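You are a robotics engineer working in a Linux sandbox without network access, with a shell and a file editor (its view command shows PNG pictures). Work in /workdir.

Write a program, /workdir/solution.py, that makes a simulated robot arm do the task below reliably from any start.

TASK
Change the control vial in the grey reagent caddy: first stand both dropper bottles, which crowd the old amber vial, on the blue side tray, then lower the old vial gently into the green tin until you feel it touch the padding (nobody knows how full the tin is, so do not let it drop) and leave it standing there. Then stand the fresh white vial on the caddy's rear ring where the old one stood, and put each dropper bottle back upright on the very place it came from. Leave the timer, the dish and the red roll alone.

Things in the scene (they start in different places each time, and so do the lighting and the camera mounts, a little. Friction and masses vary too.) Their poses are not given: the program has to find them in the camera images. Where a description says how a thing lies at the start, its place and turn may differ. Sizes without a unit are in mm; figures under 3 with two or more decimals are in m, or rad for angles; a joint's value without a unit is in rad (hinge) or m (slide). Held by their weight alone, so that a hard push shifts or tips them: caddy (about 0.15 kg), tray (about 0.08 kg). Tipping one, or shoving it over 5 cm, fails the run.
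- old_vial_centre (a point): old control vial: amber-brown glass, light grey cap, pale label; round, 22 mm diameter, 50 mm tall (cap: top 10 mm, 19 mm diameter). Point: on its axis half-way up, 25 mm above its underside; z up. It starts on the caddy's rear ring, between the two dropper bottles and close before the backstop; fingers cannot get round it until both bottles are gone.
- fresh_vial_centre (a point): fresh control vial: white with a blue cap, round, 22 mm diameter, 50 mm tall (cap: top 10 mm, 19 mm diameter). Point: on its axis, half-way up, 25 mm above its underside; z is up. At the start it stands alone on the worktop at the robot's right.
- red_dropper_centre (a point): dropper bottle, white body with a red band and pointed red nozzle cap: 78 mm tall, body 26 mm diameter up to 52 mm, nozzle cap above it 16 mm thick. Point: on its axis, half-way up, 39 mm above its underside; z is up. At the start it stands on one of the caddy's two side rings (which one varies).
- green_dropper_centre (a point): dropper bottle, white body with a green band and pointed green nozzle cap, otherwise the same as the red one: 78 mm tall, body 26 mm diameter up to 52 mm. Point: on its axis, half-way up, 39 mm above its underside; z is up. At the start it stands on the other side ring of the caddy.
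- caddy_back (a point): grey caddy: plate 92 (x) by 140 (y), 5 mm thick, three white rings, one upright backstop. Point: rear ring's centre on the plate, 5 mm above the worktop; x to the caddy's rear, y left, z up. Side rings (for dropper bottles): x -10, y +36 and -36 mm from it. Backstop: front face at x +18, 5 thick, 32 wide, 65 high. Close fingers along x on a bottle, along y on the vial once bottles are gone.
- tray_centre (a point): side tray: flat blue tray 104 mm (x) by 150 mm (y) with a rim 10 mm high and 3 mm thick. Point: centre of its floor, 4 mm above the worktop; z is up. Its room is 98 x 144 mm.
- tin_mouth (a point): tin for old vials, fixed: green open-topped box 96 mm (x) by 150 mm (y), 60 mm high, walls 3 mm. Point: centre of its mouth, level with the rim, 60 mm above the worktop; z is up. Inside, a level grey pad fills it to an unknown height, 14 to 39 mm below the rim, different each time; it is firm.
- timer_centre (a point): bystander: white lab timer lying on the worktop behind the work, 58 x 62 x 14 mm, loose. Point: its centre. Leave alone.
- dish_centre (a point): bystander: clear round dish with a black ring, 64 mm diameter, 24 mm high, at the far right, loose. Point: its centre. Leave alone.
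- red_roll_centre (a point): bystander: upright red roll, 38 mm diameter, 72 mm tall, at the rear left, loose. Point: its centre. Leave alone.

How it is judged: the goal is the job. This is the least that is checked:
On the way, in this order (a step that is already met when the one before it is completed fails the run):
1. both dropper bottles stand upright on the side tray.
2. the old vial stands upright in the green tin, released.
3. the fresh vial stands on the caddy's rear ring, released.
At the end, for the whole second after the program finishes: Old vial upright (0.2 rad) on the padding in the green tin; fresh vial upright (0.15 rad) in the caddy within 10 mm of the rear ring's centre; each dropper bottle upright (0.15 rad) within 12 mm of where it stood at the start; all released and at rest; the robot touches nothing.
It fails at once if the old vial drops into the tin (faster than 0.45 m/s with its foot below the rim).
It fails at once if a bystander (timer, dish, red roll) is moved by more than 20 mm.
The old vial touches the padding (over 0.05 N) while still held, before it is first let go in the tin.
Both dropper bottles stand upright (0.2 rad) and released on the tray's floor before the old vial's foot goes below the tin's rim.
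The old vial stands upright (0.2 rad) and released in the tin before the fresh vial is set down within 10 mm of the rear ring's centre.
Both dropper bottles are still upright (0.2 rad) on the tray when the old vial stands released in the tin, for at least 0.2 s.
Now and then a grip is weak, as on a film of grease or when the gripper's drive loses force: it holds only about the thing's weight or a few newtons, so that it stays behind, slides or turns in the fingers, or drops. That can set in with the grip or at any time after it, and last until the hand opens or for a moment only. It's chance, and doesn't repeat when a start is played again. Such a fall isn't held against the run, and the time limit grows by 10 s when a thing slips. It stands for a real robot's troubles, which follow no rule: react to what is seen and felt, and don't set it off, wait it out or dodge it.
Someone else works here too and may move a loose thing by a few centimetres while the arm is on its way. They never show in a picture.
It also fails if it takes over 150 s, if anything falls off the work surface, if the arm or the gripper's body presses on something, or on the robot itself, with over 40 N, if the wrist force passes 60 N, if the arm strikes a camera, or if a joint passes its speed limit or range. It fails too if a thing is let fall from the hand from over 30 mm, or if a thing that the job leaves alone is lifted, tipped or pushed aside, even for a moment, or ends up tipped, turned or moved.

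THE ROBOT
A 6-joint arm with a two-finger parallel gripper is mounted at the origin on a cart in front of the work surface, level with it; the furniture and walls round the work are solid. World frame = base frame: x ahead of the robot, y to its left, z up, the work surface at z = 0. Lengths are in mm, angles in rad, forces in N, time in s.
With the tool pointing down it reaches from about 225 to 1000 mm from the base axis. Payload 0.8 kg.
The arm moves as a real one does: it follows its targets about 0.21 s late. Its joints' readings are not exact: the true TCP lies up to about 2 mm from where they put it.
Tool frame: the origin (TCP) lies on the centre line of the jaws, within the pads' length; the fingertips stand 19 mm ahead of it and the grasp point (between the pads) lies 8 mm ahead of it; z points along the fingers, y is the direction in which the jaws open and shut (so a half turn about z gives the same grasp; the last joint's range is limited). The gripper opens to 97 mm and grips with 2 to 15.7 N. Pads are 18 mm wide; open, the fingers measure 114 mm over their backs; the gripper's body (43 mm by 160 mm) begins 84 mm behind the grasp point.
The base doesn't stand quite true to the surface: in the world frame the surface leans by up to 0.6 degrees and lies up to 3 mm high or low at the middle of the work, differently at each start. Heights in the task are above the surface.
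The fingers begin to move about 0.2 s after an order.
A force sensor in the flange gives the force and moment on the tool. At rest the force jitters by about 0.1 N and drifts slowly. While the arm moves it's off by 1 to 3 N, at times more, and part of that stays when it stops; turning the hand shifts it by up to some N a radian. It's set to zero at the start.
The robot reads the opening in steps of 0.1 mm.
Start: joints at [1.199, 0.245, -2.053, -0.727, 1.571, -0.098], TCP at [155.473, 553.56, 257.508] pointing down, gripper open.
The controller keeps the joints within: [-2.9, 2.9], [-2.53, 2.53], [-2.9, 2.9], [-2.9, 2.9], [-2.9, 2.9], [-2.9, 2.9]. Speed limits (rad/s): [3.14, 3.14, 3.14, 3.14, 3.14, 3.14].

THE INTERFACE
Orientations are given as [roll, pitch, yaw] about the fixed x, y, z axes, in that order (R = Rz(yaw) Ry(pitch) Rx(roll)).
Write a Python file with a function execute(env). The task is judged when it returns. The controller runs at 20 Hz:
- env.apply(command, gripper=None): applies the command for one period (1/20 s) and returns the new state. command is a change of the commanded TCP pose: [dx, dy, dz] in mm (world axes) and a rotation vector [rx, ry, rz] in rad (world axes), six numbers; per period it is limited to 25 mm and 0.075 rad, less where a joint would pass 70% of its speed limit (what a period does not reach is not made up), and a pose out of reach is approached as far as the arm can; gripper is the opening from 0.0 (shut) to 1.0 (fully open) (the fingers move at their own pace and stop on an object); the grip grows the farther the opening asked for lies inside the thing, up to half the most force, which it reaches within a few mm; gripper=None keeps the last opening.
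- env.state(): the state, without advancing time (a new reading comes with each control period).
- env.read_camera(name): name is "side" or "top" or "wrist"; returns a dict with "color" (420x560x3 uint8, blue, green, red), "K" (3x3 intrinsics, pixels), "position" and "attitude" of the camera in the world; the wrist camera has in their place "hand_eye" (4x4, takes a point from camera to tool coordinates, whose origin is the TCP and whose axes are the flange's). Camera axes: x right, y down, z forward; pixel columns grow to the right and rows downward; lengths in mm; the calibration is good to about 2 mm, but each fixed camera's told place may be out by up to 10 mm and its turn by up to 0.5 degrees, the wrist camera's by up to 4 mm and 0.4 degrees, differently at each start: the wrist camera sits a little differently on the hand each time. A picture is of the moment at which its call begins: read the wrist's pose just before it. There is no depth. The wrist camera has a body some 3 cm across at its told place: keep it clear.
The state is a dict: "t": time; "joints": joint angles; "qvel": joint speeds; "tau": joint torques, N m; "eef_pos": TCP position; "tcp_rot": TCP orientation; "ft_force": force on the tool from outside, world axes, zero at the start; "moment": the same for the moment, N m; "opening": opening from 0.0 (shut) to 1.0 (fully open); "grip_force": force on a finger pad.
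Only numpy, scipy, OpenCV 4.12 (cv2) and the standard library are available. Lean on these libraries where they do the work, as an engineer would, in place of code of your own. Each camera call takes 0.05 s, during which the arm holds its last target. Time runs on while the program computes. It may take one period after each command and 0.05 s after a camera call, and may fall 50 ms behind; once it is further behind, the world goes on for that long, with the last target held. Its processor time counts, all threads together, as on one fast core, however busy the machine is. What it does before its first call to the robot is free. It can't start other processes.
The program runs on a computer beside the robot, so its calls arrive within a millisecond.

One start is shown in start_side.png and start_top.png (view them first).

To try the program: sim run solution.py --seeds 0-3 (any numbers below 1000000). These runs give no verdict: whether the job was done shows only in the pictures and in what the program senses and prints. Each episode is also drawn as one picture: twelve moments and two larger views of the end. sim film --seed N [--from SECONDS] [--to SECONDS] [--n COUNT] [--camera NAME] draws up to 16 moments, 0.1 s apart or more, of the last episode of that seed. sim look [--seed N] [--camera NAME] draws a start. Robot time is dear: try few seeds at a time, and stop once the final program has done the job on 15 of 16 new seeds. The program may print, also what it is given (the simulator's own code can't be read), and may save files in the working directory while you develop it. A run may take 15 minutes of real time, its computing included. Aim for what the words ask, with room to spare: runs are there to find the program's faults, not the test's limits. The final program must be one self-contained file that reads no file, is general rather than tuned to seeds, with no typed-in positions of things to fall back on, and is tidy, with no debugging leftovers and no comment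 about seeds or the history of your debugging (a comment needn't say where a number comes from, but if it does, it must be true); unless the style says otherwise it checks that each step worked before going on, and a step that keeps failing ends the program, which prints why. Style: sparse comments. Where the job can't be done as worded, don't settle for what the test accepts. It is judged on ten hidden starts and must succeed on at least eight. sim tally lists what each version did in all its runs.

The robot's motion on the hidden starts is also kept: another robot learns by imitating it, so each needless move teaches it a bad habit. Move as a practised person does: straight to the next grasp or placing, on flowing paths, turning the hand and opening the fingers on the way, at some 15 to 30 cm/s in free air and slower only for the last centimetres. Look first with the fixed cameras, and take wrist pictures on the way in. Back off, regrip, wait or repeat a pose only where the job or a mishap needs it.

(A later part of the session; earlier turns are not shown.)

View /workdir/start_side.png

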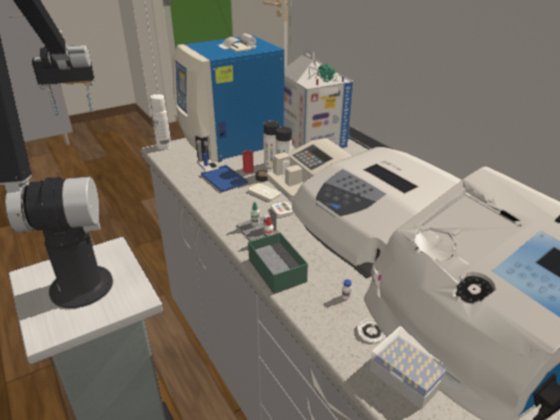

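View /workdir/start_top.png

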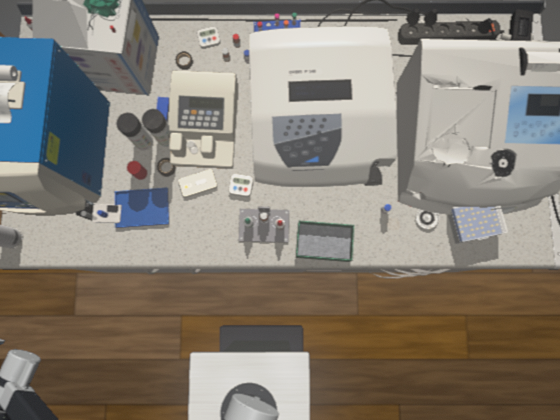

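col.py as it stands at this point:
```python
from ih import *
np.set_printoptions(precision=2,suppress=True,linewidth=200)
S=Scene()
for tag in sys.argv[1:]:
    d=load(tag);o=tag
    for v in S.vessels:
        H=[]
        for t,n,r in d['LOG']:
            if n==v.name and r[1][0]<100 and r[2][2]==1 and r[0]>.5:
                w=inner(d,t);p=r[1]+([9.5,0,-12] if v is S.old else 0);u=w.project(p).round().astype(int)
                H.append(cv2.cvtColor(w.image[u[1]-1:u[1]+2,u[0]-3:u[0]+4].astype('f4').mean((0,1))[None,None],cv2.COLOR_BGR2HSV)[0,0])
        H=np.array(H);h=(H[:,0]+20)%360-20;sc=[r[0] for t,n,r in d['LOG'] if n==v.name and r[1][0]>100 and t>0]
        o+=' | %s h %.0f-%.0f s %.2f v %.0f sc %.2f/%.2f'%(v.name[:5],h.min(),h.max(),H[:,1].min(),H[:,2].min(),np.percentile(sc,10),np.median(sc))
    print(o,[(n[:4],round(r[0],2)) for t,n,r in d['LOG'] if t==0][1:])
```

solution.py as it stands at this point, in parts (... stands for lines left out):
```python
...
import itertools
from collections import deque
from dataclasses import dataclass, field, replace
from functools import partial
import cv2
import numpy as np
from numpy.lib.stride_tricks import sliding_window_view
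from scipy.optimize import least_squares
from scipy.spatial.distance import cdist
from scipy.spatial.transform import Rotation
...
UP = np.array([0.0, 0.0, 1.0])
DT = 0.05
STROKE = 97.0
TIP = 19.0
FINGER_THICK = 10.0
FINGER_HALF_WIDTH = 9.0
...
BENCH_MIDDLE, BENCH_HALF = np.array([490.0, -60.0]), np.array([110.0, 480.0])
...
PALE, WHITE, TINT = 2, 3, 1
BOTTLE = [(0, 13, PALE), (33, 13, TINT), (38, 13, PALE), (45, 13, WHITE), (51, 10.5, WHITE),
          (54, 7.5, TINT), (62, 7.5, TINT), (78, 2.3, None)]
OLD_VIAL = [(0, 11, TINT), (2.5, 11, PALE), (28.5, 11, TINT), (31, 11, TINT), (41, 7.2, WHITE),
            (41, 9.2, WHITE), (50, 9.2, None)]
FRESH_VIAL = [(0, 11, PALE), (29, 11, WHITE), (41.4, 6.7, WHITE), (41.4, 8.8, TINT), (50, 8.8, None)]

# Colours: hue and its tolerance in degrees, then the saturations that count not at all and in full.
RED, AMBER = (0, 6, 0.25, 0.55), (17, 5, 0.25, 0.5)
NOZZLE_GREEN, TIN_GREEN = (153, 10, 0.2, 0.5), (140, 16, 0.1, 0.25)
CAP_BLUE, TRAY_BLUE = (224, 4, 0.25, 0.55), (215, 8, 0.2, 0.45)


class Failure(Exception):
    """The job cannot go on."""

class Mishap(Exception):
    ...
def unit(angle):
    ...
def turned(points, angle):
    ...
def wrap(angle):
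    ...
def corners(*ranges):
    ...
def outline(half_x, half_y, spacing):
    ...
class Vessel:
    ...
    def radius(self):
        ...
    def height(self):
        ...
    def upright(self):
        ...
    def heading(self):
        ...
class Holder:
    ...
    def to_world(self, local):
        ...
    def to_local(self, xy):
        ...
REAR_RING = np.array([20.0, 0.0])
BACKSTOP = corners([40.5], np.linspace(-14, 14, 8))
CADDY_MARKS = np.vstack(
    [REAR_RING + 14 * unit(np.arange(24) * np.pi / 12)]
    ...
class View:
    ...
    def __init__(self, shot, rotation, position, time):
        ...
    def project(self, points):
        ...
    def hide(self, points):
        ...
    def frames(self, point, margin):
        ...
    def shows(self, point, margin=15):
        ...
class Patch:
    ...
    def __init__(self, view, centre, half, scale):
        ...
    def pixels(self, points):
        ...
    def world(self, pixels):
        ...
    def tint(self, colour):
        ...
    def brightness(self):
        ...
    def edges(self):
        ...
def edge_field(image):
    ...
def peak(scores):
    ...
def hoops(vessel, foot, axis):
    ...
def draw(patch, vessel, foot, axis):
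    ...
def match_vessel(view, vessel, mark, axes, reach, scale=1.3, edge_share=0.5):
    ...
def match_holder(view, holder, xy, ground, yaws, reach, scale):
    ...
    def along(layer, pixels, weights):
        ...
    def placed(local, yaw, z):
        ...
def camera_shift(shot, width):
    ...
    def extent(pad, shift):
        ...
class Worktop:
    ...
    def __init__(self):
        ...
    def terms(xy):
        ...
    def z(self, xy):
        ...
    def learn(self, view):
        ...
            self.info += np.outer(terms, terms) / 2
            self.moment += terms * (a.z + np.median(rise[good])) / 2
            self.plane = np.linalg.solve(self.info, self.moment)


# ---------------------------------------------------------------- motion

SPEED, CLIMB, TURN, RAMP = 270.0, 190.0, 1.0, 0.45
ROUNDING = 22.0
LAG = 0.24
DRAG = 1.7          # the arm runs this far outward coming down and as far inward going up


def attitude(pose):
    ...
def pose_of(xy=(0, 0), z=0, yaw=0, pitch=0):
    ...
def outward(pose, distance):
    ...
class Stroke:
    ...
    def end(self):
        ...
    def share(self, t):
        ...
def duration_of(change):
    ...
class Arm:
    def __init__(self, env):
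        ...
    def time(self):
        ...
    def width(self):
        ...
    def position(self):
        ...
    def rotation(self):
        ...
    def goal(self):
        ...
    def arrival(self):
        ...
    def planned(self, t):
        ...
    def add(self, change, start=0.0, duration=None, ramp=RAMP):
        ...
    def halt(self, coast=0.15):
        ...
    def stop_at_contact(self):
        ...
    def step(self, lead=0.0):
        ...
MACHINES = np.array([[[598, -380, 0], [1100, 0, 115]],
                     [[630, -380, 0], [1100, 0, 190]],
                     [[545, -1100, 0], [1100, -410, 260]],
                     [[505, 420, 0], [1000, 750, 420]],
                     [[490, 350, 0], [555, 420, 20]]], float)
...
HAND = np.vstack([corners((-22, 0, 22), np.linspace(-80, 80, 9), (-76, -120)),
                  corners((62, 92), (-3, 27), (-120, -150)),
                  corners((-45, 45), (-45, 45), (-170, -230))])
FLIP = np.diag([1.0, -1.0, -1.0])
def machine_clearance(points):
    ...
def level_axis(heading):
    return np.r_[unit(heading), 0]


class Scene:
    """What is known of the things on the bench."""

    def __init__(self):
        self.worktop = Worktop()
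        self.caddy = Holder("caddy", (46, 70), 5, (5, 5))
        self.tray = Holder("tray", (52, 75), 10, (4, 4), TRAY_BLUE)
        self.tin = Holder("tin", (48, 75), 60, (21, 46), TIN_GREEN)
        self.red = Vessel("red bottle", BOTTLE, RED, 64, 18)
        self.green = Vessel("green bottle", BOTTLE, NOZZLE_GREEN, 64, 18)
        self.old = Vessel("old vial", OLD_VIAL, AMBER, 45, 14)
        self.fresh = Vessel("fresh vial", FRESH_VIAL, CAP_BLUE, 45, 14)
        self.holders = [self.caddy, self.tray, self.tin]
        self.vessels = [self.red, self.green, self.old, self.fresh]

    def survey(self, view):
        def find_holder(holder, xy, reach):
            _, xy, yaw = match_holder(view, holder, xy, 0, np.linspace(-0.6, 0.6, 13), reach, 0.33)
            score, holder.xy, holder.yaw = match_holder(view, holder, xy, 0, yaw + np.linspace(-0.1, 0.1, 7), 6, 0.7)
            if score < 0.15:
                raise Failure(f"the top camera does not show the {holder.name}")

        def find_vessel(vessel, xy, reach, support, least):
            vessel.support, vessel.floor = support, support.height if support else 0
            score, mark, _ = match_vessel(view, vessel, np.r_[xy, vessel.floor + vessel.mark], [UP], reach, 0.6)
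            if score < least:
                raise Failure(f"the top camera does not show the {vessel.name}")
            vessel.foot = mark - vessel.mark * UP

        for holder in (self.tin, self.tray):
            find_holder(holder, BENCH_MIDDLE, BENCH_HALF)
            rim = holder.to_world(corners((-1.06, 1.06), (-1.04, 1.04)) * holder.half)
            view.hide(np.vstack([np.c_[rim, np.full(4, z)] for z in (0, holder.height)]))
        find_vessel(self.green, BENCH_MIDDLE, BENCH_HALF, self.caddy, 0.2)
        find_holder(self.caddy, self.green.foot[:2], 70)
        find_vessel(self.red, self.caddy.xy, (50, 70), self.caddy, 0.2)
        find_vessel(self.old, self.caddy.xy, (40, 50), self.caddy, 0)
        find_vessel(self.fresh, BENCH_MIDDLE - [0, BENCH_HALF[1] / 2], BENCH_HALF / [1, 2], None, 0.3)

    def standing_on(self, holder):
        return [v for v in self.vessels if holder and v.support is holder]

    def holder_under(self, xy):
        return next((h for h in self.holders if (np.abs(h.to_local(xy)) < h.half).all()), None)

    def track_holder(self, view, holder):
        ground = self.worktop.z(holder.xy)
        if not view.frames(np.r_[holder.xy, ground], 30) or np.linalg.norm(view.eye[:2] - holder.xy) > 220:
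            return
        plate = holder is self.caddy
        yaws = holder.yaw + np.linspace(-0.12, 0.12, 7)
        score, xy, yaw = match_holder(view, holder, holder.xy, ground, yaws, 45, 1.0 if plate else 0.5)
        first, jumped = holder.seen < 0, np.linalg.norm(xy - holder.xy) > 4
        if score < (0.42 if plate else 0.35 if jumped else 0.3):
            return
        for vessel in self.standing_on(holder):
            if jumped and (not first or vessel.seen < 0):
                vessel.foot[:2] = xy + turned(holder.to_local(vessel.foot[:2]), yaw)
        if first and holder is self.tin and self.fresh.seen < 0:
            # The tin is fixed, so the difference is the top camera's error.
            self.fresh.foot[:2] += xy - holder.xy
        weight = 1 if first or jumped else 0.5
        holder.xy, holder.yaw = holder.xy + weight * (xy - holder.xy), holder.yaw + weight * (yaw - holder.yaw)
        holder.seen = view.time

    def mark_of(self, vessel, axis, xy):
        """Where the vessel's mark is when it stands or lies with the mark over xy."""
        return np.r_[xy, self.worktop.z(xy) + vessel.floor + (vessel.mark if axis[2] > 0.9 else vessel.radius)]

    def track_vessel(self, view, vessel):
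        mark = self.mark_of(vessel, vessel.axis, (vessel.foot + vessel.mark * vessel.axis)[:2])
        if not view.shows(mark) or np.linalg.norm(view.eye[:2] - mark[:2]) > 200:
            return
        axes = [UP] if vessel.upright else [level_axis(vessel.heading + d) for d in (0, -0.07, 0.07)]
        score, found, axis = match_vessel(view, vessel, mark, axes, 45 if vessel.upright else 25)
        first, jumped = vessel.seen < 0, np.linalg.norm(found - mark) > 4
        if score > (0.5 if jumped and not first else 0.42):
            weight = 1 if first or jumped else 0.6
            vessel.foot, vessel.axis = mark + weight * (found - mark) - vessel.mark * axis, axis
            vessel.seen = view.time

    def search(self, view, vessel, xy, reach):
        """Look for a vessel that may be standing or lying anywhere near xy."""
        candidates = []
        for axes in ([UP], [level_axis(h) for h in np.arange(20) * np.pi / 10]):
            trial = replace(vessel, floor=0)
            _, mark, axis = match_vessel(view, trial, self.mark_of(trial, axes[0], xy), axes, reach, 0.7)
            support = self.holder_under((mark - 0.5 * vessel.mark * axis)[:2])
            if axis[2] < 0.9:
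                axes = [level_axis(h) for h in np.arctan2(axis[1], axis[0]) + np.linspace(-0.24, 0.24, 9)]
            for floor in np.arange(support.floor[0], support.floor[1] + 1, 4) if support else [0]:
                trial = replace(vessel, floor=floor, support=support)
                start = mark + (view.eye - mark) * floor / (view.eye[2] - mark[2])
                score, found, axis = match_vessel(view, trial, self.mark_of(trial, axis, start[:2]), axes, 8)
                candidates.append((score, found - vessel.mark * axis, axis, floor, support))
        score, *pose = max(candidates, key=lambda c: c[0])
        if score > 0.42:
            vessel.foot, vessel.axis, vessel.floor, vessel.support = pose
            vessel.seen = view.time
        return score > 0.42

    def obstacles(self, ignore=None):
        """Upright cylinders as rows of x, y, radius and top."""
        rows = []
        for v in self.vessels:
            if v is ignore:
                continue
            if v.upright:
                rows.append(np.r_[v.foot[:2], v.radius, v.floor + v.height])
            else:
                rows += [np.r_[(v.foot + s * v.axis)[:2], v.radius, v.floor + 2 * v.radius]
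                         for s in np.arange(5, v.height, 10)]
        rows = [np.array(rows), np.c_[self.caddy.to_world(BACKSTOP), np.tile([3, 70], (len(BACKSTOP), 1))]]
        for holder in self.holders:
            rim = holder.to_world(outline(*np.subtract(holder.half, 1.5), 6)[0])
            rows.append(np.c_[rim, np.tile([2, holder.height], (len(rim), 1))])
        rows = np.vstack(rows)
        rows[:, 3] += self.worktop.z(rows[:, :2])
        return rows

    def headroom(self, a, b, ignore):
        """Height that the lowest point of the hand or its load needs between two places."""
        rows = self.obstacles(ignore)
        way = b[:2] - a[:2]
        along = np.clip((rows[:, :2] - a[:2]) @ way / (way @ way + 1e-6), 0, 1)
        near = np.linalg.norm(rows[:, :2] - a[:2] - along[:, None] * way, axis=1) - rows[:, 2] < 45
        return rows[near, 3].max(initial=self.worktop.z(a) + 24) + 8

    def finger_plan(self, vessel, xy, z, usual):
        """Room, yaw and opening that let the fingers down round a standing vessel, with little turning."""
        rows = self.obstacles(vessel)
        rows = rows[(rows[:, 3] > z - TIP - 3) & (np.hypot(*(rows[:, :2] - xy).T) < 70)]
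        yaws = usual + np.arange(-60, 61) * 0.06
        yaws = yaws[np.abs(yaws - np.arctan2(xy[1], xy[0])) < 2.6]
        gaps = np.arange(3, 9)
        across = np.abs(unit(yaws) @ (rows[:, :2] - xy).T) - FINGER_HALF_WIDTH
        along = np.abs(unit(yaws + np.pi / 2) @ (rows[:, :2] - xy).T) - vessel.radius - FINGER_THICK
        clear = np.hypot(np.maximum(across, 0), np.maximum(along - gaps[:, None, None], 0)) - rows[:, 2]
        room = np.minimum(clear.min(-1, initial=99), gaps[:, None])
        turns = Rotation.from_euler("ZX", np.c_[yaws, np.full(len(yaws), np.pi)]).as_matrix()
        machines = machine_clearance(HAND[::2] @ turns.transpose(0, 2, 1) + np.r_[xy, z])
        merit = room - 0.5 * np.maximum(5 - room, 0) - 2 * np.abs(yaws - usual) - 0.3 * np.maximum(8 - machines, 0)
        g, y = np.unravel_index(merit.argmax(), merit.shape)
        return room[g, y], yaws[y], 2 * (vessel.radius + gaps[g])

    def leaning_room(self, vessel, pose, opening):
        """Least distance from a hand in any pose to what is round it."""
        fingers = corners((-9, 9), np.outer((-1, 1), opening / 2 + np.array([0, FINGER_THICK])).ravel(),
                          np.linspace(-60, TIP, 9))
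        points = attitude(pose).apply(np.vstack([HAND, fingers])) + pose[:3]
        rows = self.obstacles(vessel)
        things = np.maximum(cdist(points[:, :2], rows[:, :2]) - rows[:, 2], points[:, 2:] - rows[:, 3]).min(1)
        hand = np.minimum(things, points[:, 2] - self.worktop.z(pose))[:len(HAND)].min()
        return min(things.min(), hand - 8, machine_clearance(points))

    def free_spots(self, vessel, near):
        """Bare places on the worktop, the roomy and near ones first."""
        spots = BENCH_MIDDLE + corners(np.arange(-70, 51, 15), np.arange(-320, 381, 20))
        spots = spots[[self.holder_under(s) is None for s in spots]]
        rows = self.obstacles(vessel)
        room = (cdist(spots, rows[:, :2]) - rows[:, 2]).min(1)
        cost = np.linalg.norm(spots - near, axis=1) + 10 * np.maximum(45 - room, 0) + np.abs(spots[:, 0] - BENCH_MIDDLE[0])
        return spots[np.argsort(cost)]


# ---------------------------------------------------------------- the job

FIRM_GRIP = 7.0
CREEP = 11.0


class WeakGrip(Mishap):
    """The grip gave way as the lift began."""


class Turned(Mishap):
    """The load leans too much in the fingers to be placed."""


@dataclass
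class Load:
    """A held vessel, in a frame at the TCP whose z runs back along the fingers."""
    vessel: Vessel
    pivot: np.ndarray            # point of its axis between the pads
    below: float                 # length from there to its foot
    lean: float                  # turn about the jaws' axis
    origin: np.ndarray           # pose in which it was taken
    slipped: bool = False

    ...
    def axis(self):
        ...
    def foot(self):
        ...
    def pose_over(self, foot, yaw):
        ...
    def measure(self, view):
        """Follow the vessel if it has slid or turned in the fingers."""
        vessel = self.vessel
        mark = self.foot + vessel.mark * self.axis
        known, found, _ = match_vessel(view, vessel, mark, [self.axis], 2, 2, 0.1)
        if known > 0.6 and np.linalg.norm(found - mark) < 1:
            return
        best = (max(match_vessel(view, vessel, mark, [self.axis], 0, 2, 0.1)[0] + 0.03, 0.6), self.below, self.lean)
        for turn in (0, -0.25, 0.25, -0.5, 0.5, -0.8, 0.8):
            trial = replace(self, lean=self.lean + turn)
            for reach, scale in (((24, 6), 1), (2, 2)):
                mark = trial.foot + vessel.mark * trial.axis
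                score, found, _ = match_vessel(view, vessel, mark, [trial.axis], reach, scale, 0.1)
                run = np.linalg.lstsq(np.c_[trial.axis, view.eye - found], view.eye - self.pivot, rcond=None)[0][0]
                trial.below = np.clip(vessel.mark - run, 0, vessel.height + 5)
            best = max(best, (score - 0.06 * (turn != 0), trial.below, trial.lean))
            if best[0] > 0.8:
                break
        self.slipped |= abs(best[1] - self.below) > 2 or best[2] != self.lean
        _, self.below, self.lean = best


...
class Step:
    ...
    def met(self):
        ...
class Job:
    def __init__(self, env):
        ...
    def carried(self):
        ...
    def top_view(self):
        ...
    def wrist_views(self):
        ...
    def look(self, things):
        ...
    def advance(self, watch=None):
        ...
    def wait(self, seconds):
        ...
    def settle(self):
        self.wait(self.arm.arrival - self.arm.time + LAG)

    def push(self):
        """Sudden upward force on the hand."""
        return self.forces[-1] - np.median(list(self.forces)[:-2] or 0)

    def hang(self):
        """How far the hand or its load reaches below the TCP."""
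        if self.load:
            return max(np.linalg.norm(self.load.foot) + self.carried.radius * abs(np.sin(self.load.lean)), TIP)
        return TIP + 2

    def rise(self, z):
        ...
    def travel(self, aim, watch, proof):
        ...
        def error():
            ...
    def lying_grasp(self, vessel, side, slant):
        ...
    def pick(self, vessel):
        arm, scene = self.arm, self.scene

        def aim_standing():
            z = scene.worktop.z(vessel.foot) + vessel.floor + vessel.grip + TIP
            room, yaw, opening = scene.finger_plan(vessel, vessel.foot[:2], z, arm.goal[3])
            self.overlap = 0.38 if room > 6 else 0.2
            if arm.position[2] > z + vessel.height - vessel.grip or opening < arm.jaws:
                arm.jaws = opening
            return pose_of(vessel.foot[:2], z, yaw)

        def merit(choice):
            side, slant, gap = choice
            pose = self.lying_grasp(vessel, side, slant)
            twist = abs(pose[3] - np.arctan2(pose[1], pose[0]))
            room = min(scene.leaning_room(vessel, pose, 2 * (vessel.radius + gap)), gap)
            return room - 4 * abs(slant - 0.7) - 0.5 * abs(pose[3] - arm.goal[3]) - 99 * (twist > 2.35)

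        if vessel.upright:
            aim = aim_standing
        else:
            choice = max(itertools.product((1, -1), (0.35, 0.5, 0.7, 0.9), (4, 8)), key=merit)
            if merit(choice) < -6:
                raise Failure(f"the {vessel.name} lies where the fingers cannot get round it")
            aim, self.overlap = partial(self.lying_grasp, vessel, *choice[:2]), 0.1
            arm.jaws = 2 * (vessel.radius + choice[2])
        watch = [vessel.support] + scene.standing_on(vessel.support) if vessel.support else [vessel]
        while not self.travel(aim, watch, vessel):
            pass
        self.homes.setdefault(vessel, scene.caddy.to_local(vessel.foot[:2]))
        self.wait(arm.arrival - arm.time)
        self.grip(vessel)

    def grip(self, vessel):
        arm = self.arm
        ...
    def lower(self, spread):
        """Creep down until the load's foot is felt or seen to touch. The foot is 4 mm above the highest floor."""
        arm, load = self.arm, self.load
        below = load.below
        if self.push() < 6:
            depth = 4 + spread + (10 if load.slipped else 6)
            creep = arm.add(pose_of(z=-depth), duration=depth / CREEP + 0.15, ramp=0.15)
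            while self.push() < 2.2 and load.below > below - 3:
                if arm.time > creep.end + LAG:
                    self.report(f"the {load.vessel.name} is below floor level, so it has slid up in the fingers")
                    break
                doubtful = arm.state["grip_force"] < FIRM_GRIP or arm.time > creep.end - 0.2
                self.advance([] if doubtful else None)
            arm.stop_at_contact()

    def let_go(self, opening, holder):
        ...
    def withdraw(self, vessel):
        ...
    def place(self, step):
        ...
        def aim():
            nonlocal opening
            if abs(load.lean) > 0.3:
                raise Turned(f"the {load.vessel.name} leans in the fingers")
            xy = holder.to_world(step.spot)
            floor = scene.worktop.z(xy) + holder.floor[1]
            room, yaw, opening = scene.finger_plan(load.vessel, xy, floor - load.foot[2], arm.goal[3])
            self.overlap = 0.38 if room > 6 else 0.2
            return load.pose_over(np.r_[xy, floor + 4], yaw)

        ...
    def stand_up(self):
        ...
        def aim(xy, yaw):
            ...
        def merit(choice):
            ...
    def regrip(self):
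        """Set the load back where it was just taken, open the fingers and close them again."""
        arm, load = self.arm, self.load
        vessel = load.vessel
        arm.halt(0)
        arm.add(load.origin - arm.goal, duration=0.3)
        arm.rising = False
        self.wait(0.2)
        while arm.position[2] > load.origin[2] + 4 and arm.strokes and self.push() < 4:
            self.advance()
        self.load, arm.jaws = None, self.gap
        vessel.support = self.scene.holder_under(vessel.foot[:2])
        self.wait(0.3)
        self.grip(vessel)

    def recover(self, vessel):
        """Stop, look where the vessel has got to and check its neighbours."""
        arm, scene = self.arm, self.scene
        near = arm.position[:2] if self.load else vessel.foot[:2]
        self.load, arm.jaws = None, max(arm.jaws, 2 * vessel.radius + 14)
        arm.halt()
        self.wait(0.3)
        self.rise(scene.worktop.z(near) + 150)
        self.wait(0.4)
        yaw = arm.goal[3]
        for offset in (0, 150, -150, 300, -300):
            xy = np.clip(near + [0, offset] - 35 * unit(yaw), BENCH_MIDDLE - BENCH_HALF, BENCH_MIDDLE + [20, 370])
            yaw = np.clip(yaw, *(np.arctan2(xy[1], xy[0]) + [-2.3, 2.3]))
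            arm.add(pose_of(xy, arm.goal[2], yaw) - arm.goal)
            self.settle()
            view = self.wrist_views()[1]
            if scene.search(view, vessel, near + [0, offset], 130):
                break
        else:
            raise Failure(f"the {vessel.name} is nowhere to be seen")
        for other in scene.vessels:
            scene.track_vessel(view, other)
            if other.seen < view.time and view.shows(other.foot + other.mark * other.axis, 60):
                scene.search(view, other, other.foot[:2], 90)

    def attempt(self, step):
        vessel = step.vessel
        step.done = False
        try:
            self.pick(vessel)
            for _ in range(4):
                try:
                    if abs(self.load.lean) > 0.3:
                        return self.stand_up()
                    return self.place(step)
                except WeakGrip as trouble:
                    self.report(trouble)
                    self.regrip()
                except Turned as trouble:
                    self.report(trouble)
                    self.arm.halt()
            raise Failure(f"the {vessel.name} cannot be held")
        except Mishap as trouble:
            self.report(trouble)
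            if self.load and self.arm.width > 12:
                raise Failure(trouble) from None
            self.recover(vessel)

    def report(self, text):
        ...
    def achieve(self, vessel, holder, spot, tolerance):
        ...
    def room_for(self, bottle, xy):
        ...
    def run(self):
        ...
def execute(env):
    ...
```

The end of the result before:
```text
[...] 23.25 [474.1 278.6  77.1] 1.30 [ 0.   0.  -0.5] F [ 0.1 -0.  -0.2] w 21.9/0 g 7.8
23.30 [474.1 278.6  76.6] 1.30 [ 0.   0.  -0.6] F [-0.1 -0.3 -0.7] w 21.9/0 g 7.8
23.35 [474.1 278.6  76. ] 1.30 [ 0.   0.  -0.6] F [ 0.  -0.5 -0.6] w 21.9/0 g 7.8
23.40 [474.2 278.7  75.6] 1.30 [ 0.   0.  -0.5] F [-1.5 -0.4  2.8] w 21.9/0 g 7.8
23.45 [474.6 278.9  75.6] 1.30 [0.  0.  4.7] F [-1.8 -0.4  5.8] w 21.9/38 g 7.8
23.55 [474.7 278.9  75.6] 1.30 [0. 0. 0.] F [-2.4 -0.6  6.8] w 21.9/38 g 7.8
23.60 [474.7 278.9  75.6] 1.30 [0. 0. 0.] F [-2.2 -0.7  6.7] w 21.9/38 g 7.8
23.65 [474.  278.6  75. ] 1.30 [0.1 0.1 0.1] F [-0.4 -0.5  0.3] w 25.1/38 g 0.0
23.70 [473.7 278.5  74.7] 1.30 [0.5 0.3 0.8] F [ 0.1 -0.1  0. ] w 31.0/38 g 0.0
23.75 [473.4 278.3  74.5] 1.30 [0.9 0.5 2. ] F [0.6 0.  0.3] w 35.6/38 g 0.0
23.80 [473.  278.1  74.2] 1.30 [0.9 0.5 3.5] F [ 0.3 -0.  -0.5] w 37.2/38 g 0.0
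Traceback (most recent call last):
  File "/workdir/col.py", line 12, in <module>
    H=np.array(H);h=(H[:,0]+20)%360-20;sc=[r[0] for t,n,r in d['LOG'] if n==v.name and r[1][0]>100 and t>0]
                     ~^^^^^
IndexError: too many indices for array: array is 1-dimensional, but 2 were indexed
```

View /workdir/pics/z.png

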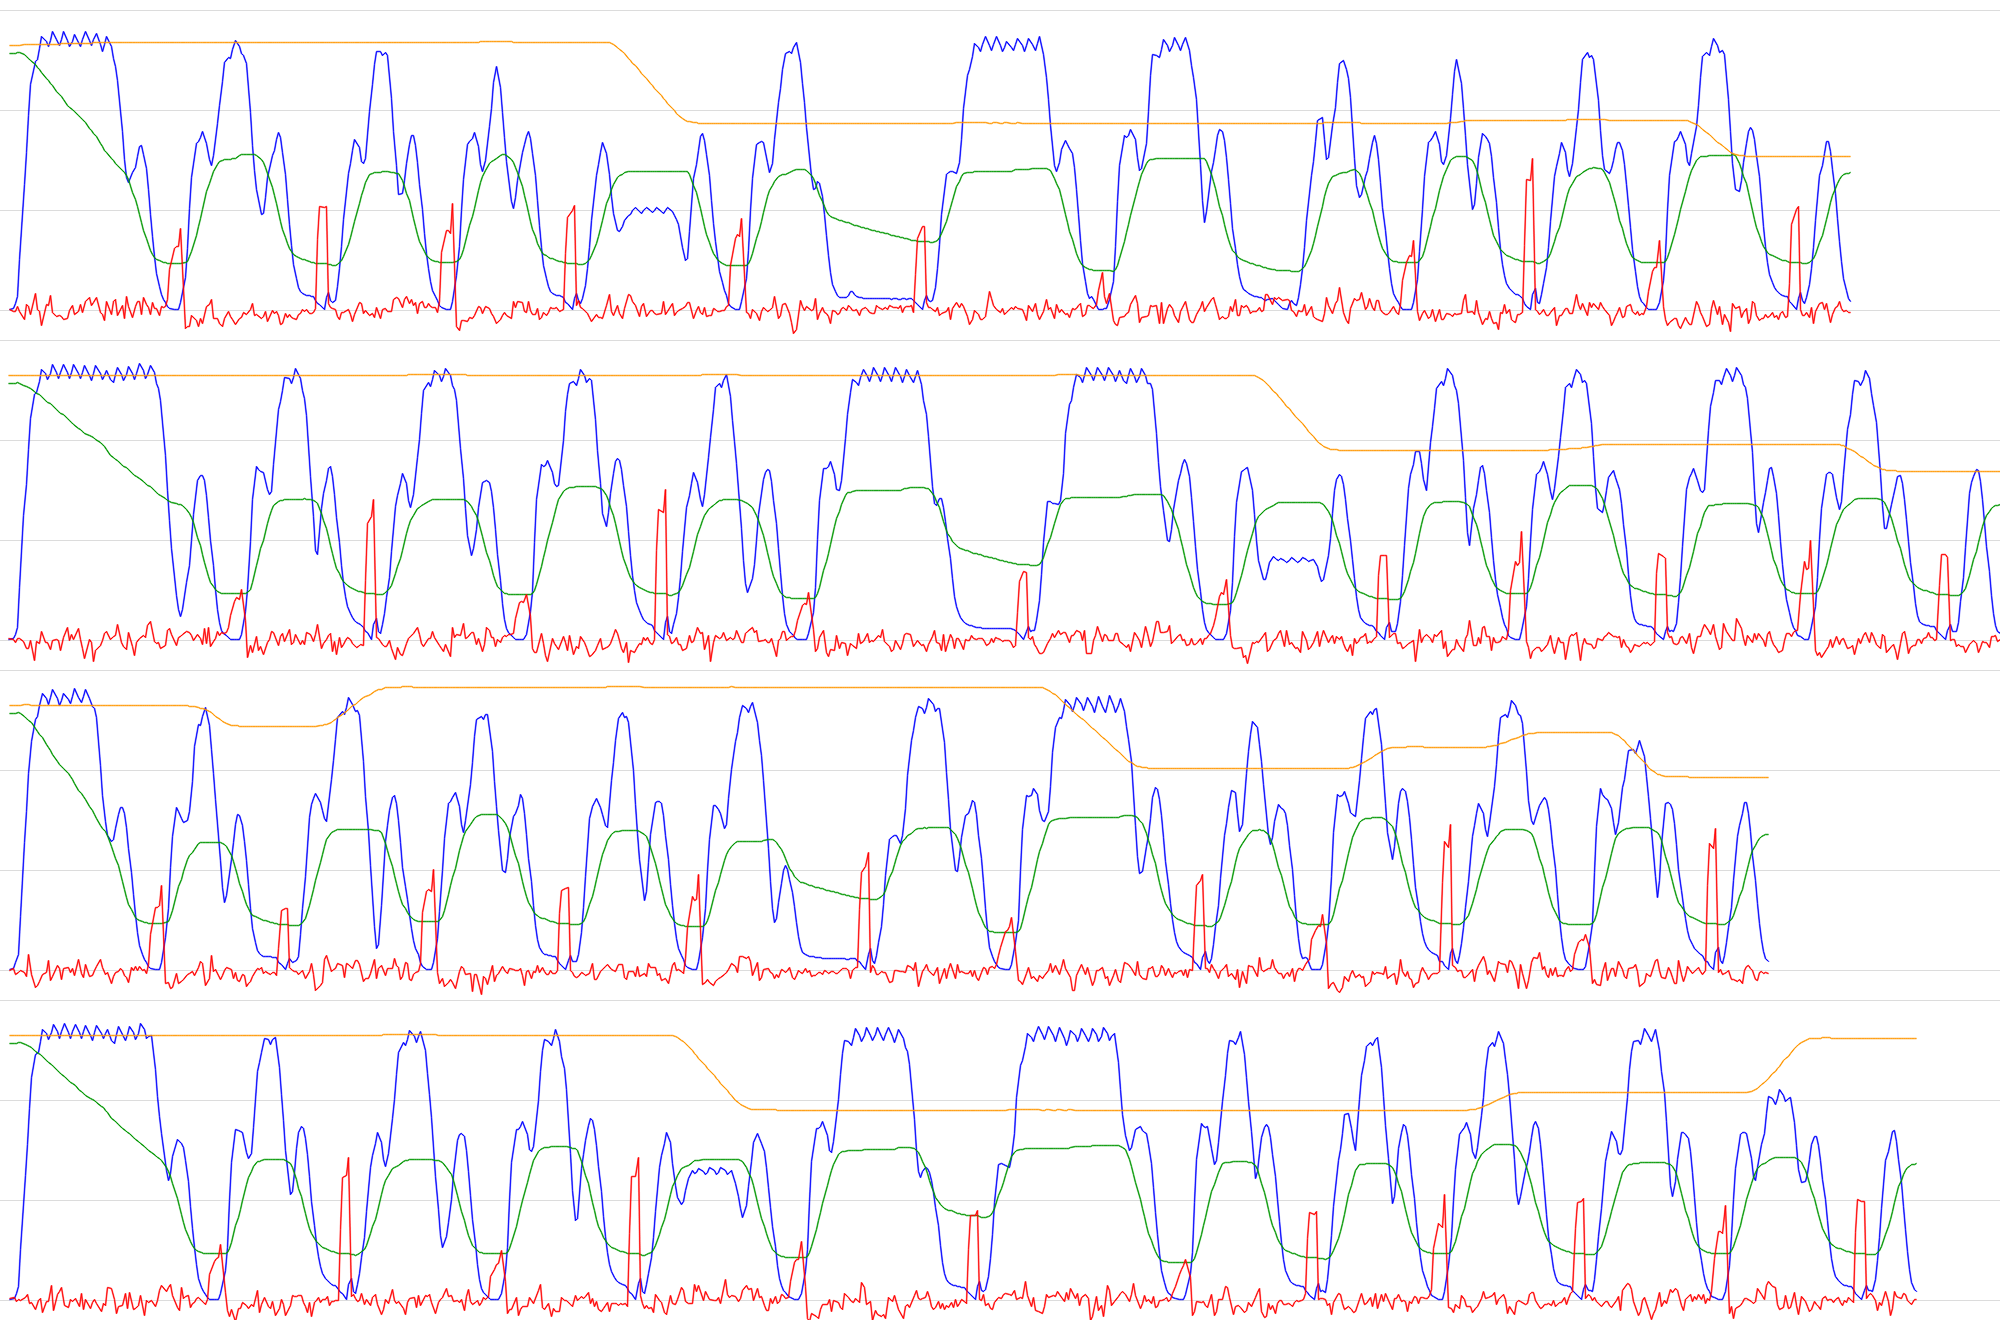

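```bash
cd /workdir; sed -i 's/r\[2\]\[2\]==1/r[2][2]>.995/' col.py; python3 col.py 28736545 28757623 28757709 28759439 28858721 28921860 28941867 28850732 28387772 28381485 28433815
```

```text
28736545 | red b h -1-0 s 0.81 v 92 sc 0.73/0.78 | green h 157-159 s 0.66 v 59 sc 0.68/0.74 | old v h 20-22 s 0.84 v 71 sc 0.54/0.70 | fresh h 221-223 s 0.68 v 78 sc 0.73/0.79 [('tin', 0.44), ('tray', 0.54), ('tray', 0.62), ('gree', 0.52), ('cadd', 0.3), ('cadd', 0.31), ('red ', 0.6), ('old ', 0.42), ('fres', 0.62)]
28757623 | red b h -6--0 s 0.67 v 86 sc 0.66/0.72 | green h 153-160 s 0.45 v 52 sc 0.61/0.66 | old v h 16-18 s 0.69 v 71 sc 0.59/0.65 | fresh h 223-225 s 0.65 v 83 sc 0.58/0.74 [('tin', 0.55), ('tray', 0.5), ('tray', 0.51), ('gree', 0.49), ('cadd', 0.47), ('cadd', 0.51), ('red ', 0.59), ('old ', 0.13), ('fres', 0.74)]
28757709 | red b h -2--0 s 0.84 v 93 sc 0.73/0.75 | green h 157-157 s 0.69 v 61 sc 0.58/0.75 | old v h 20-20 s 0.88 v 77 sc 0.58/0.69 | fresh h 221-222 s 0.70 v 84 sc 0.72/0.80 [('tin', 0.47), ('tray', 0.43), ('tray', 0.49), ('gree', 0.5), ('cadd', 0.4), ('cadd', 0.42), ('red ', 0.6), ('old ', 0.3), ('fres', 0.68)]
28759439 | red b h -2--0 s 0.88 v 80 sc 0.73/0.76 | green h 159-160 s 0.75 v 48 sc 0.61/0.72 | old v h 16-21 s 0.43 v 86 sc 0.61/0.70 | fresh h 222-223 s 0.73 v 93 sc 0.71/0.76 [('tin', 0.37), ('tray', 0.4), ('tray', 0.45), ('gree', 0.34), ('cadd', 0.38), ('cadd', 0.35), ('red ', 0.51), ('old ', 0.11), ('fres', 0.64)]
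28858721 | red b h -2--1 s 0.86 v 69 sc 0.70/0.75 | green h 159-160 s 0.71 v 44 sc 0.60/0.73 | old v h 19-21 s 0.88 v 55 sc 0.67/0.73 | fresh h 221-224 s 0.70 v 65 sc 0.70/0.74 [('tin', 0.42), ('tray', 0.47), ('tray', 0.61), ('gree', 0.47), ('cadd', 0.44), ('cadd', 0.48), ('red ', 0.58), ('old ', 0.42), ('fres', 0.69)]
28921860 | red b h -1-1 s 0.86 v 89 sc 0.74/0.78 | green h 154-157 s 0.69 v 57 sc 0.70/0.73 | old v h 19-19 s 0.88 v 101 sc 0.57/0.70 | fresh h 221-223 s 0.66 v 75 sc 0.48/0.67 [('tin', 0.42), ('tray', 0.38), ('tray', 0.45), ('gree', 0.53), ('cadd', 0.28), ('cadd', 0.29), ('red ', 0.65), ('old ', 0.37), ('fres', 0.7)]
28941867 | red b h -2-2 s 0.58 v 84 sc 0.61/0.72 | green h 149-168 s 0.37 v 53 sc 0.20/0.48 | old v h 13-16 s 0.64 v 95 sc 0.43/0.58 | fresh h 223-225 s 0.65 v 136 sc 0.52/0.74 [('tin', 0.55), ('tray', 0.52), ('tray', 0.53), ('gree', 0.5), ('cadd', 0.27), ('cadd', 0.28), ('red ', 0.58), ('old ', 0.25), ('fres', 0.71)]
28850732 | red b h -1--0 s 0.85 v 98 sc 0.71/0.76 | green h 155-157 s 0.69 v 67 sc 0.64/0.77 | old v h 19-20 s 0.86 v 77 sc 0.60/0.70 | fresh h 221-222 s 0.68 v 84 sc 0.70/0.75 [('tin', 0.35), ('tray', 0.45), ('tray', 0.52), ('gree', 0.42), ('cadd', 0.4), ('cadd', 0.37), ('red ', 0.55), ('old ', 0.27), ('fres', 0.56)]
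28387772 | red b h -2--1 s 0.83 v 82 sc 0.71/0.79 | green h 160-161 s 0.69 v 59 sc 0.69/0.74 | old v h 20-21 s 0.85 v 113 sc 0.56/0.66 | fresh h 223-223 s 0.70 v 78 sc 0.65/0.69 [('tin', 0.53), ('tray', 0.5), ('tray', 0.68), ('gree', 0.55), ('cadd', 0.59), ('cadd', 0.6), ('red ', 0.56), ('old ', 0.22), ('fres', 0.7)]
28381485 | red b h -1-0 s 0.83 v 105 sc 0.69/0.73 | green h 155-158 s 0.67 v 64 sc 0.53/0.67 | old v h 18-19 s 0.78 v 82 sc 0.62/0.69 | fresh h 223-224 s 0.60 v 86 sc 0.58/0.70 [('tin', 0.48), ('tray', 0.5), ('tray', 0.51), ('gree', 0.53), ('cadd', 0.5), ('cadd', 0.51), ('red ', 0.61), ('old ', 0.48), ('fres', 0.6)]
28433815 | red b h -1--0 s 0.85 v 96 sc 0.73/0.81 | green h 158-160 s 0.69 v 59 sc 0.66/0.72 | old v h 20-20 s 0.86 v 76 sc 0.41/0.65 | fresh h 222-224 s 0.66 v 90 sc 0.58/0.65 [('tin', 0.51), ('tray', 0.45), ('tray', 0.55), ('gree', 0.41), ('cadd', 0.43), ('cadd', 0.44), ('red ', 0.48), ('old ', 0.31), ('fres', 0.58)]
```

```bash
cd /workdir; python3 - <<'E'
s=open('p1.py').read()
s=s.replace("(0, 6, 0.25, 0.55), (17, 5, 0.25, 0.5)","(358, 7, 0.2, 0.5), (18, 5, 0.2, 0.45)").replace("(153, 10, 0.2, 0.5)","(161, 12, 0.15, 0.4)")
open('p1.py','w').write(s)
s=open('p2.py').read()
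def rep(a,b):
    global s
    assert s.count(a)==1,a
    s=s.replace(a,b)
rep("270.0, 190.0, 1.0, 0.45","270.0, 190.0, 1.15, 0.45")
rep("ground, yaws, 45, 1.0 if plate else 0.5)","ground, yaws, *((45, 1) if plate else (60, 0.5)))")
rep('''            if self.load and arm.state["grip_force"] < FIRM_GRIP and arm.position[2] < self.load.origin[2] + 15 \\
                    and arm.time < start - 0.1:
''','''            if self.load and arm.time < start - 0.05 and self.gives_way():
''')
rep('''    def hang(self):''','''    def gives_way(self):
        arm, load = self.arm, self.load
        barely_lifted = arm.position[2] < load.origin[2] + 15
        return load.slide > 3 or (barely_lifted and arm.state["grip_force"] < FIRM_GRIP)

    def hang(self):''')
rep('''    slipped: bool = False
''','''    slide: float = 0.0           # how far it has moved out of the fingers
''')
rep('''        self.slipped |= abs(best[1] - self.below) > 2 or best[2] != self.lean
''','''        self.slide += best[1] - self.below
''')
rep("(10 if load.slipped else 6)","(10 if load.slide > 2 else 6)")
rep("return load.pose_over(np.r_[xy, floor + 4], yaw)","return load.pose_over(np.r_[xy, floor + (7 if load.slide > 2 else 4)], yaw)")
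rep('''        self.wait(arm.arrival - arm.time)
        self.grip(vessel)
''','''        self.wait(arm.arrival - arm.time)
        # The arm stops a little short of its target; without this it would press the vessel down.
        arm.add(pose_of(z=2), duration=0.2)
        self.grip(vessel)
''')
a=s.index("        arm.halt(0)\n        arm.add(load.origin");b=s.index("    def attempt(self")
s=s[:a]+'''        arm.halt(0)
        arm.rising = False
        arm.add(load.origin + pose_of(z=load.slide) - arm.goal)
        self.wait(0.2)
        limit = arm.arrival + LAG
        while arm.position[2] > arm.goal[2] + 3 and arm.time < limit and self.push() < 4:
            self.advance([])
            if load.slide > arm.position[2] - load.origin[2] - 2:
                break
        self.load, arm.jaws = None, self.gap
        vessel.support = self.scene.holder_under(vessel.foot[:2])
        self.wait(0.3)
        if abs(arm.goal[2] - load.origin[2]) > 2:
            arm.add(load.origin - arm.goal)
            self.wait(arm.arrival - arm.time)
        self.grip(vessel)

    def recover(self, vessel):
        """Stop, look where the vessel has got to and check its neighbours."""
        arm, scene = self.arm, self.scene
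        near = arm.position[:2] if self.load else vessel.foot[:2]
        vessel.support = scene.holder_under(vessel.foot[:2])
        self.load, arm.jaws = None, max(arm.jaws, 2 * vessel.radius + 14)
        arm.halt()
        self.wait(0.3)
        self.look([vessel])
        if vessel.seen == self.last_look:
            return
        self.rise(scene.worktop.z(near) + 150)
        self.wait(arm.arrival - arm.time - 0.4)
        yaw = arm.goal[3]
        for offset in (0, 170, -170, 340, -340):
            centre = np.clip(near + [0, offset], BENCH_MIDDLE - BENCH_HALF, BENCH_MIDDLE + BENCH_HALF)
            xy = np.clip(centre - 35 * unit(yaw), BENCH_MIDDLE - [110, 360], BENCH_MIDDLE + [-30, 360])
            yaw = np.clip(yaw, *(np.arctan2(xy[1], xy[0]) + [-2.3, 2.3]))
            arm.add(pose_of(xy, arm.goal[2], yaw) - arm.goal)
            self.settle()
            view = self.wrist_views()[1]
            if scene.search(view, vessel, centre, 140):
                break
        else:
            raise Failure(f"the {vessel.name} is nowhere to be seen")
        for other in scene.vessels:
            if other is not vessel and view.shows(other.foot + other.mark * other.axis, 60):
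                scene.track_vessel(view, other)
                if other.seen < view.time:
                    scene.search(view, other, other.foot[:2], 90)

'''+s[b:]
open('p2.py','w').write(s)
E
cat > drop.py <<'E'

import os
class Rec(Rec):
    n=0;t0=None;held=False;plan=None
    def apply(s,c,g=None):
        st=s.e.state()
        if s.plan is None:
            k=int(abs(s.I[0][1]['position'][0])*1000);s.plan=PLAN(k);print('drop plan',s.plan)
        h=st['grip_force']>5
        if h and not s.held: s.n+=1;s.t0=st['t']
        s.held=h
        if s.n==s.plan[0] and s.plan[1]<st['t']-s.t0<s.plan[1]+.25: g=.33
        return super().apply(c,g)
PLAN=lambda k:([1,3,4,2][k%4],1.0+(k//4%7)/10)
_se=Scene.search
def _s(self,view,v,*a):
    r=_se(self,view,v,*a);print('   %.2f search'%view.time,v.name,r,v.foot,v.axis,v.floor);return r
Scene.search=_s
E
cat p1.py p2.py > solution.py; cat solution.py rec.py drop.py > devdrop.py; time sim run devdrop.py --seeds 11-14
```

```text
seed 11: stopped at 22.67 s: the arm or the gripper's body pressed on something with over 40 N (gripper body/arm wrist3 on strip_scanner_c4) (22.67 s, 0.08 s of it while the program computed)
  peaks (forces smoothed over 0.04 s; joint_speed as a share of its limit): {'wrist_N': 41.43, 'joint_speed': 0.23}
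  printed:
    drop plan (4, 1.4)
       floor 3.0 open 42 yaw 1.30 err [-0.4  0.1] spot [ 0. 28.]
      7.8 s: the green bottle stands at the tray
       floor 5.1 open 42 yaw 1.24 err [-0.   0.3] spot [  0. -28.]
     14.4 s: the red bottle stands at the tray
       floor 41.9 open 38 yaw 1.24 err [-0.1  0.4] spot [0. 0.]
     20.5 s: the old vial stands at the tin
seed 12: ran (32.62 s, 1.82 s of it while the program computed)
  peaks (forces smoothed over 0.04 s; joint_speed as a share of its limit): {'wrist_N': 19.44, 'joint_speed': 0.39}
  printed:
    drop plan (1, 1.2)
      6.3 s: the red bottle slid out of the fingers
       7.76 search red bottle True [504.4  48.5  34.3] [0. 1. 0.] 21
      9.6 s: the fingers struck something
       11.60 search red bottle True [496.6  65.4  58.2] [0.1 1.  0. ] 45
     14.3 s: the fingers missed the red bottle
       16.57 search red bottle True [499.8  64.   58. ] [0.1 1.  0. ] 45
     19.2 s: the fingers missed the red bottle
       21.33 search red bottle True [496.8  64.4  57.8] [0.1 1.  0. ] 45
     24.0 s: the fingers missed the red bottle
       26.10 search red bottle True [497.1  64.2  58. ] [0.1 1.  0. ] 45
     28.8 s: the fingers missed the red bottle
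       30.88 search red bottle True [497.   64.4  58. ] [0.1 1.  0. ] 45
    Stopped: the red bottle does not get to the tray
    tag 29232390
seed 13: ran (55.98 s, 0.33 s of it while the program computed)
  peaks (forces smoothed over 0.04 s; joint_speed as a share of its limit): {'wrist_N': 13.77, 'joint_speed': 0.55}; upsets: ['tray was moved 32 mm at 2.4 s']
  printed:
    drop plan (4, 1.2)
       floor 4.9 open 42 yaw 1.30 err [-0.3  0.4] spot [  0. -28.]
      7.4 s: the red bottle stands at the tray
       floor 4.3 open 42 yaw 1.30 err [-0.4  0.4] spot [ 0. 28.]
     13.5 s: the green bottle stands at the tray
       floor 44.9 open 38 yaw -0.08 err [-0.6  0.6] spot [0. 0.]
     20.8 s: the old vial stands at the tin
     24.7 s: the fresh vial slid out of the fingers
       26.12 search fresh vial True [ 533.4 -154.4   13.5] [-0.4  0.9  0. ] 0
       floor -2.5 open 38 yaw -2.36 err [  58.6 -266.1] spot [20.  0.]
       floor 5.1 open 38 yaw -0.08 err [ 0.8 -1.2] spot [20.  0.]
     41.3 s: the fresh vial stands at the caddy
       floor 4.8 open 42 yaw 0.16 err [ 0.7 -1.1] spot [ -0.9 -37.9]
     47.2 s: the green bottle stands at the caddy
       floor 5.0 open 42 yaw 0.16 err [ 0.9 -1.2] spot [-8.2 43.4]
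     53.8 s: the red bottle stands at the caddy
    tag 29283168
seed 14: ran (53.2 s, 0.7 s of it while the program computed)
  peaks (forces smoothed over 0.04 s; joint_speed as a share of its limit): {'wrist_N': 11.44, 'joint_speed': 0.63}
  printed:
    drop plan (4, 1.1)
       floor 5.2 open 42 yaw 2.08 err [-0.7  0.4] spot [  0. -28.]
      7.6 s: the green bottle stands at the tray
       floor 4.6 open 42 yaw 1.90 err [-0.8  0.3] spot [ 0. 28.]
     14.2 s: the red bottle stands at the tray
       23.92 in hand 24.5 0.00
       floor 27.4 open 38 yaw 0.22 err [-0.9  1.2] spot [0. 0.]
     24.5 s: the old vial stands at the tin
       27.82 in hand 55.0 -0.50
     27.8 s: the fresh vial leans in the fingers
     28.2 s: the fresh vial slid out of the fingers
       29.42 search fresh vial True [ 503.6 -276.7   23.2] [0. 0. 1.] 21
       34.56 in hand 23.7 -0.50
       floor 56.6 open 38 yaw 0.20 err [16.3  0.5] spot [20.  0.]
     36.0 s: the fresh vial is not standing where it was put
       37.26 search fresh vial True [493.3 246.8  16. ] [-1.  -0.3  0. ] 5
     39.7 s: the fingers missed the fresh vial
       41.98 search fresh vial True [490.6 258.5  16. ] [-1.  -0.3  0. ] 5
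     44.4 s: the fingers missed the fresh vial
       46.72 search fresh vial True [490.9 258.3  16. ] [-1.  -0.3  0. ] 5
     49.1 s: the fingers missed the fresh vial
     51.4 s: the fingers missed the fresh vial
    Stopped: the fresh vial does not get to the caddy
    tag 29262983
seed 11 drawn, picture: /workdir/pics/film_29_11.png
seed 12 drawn, picture: /workdir/pics/film_29_12.png
seed 13 drawn, picture: /workdir/pics/film_29_13.png
seed 14 drawn, picture: /workdir/pics/film_29_14.png
4 run

real	1m48.136s
user	0m0.028s
sys	0m0.004s
```

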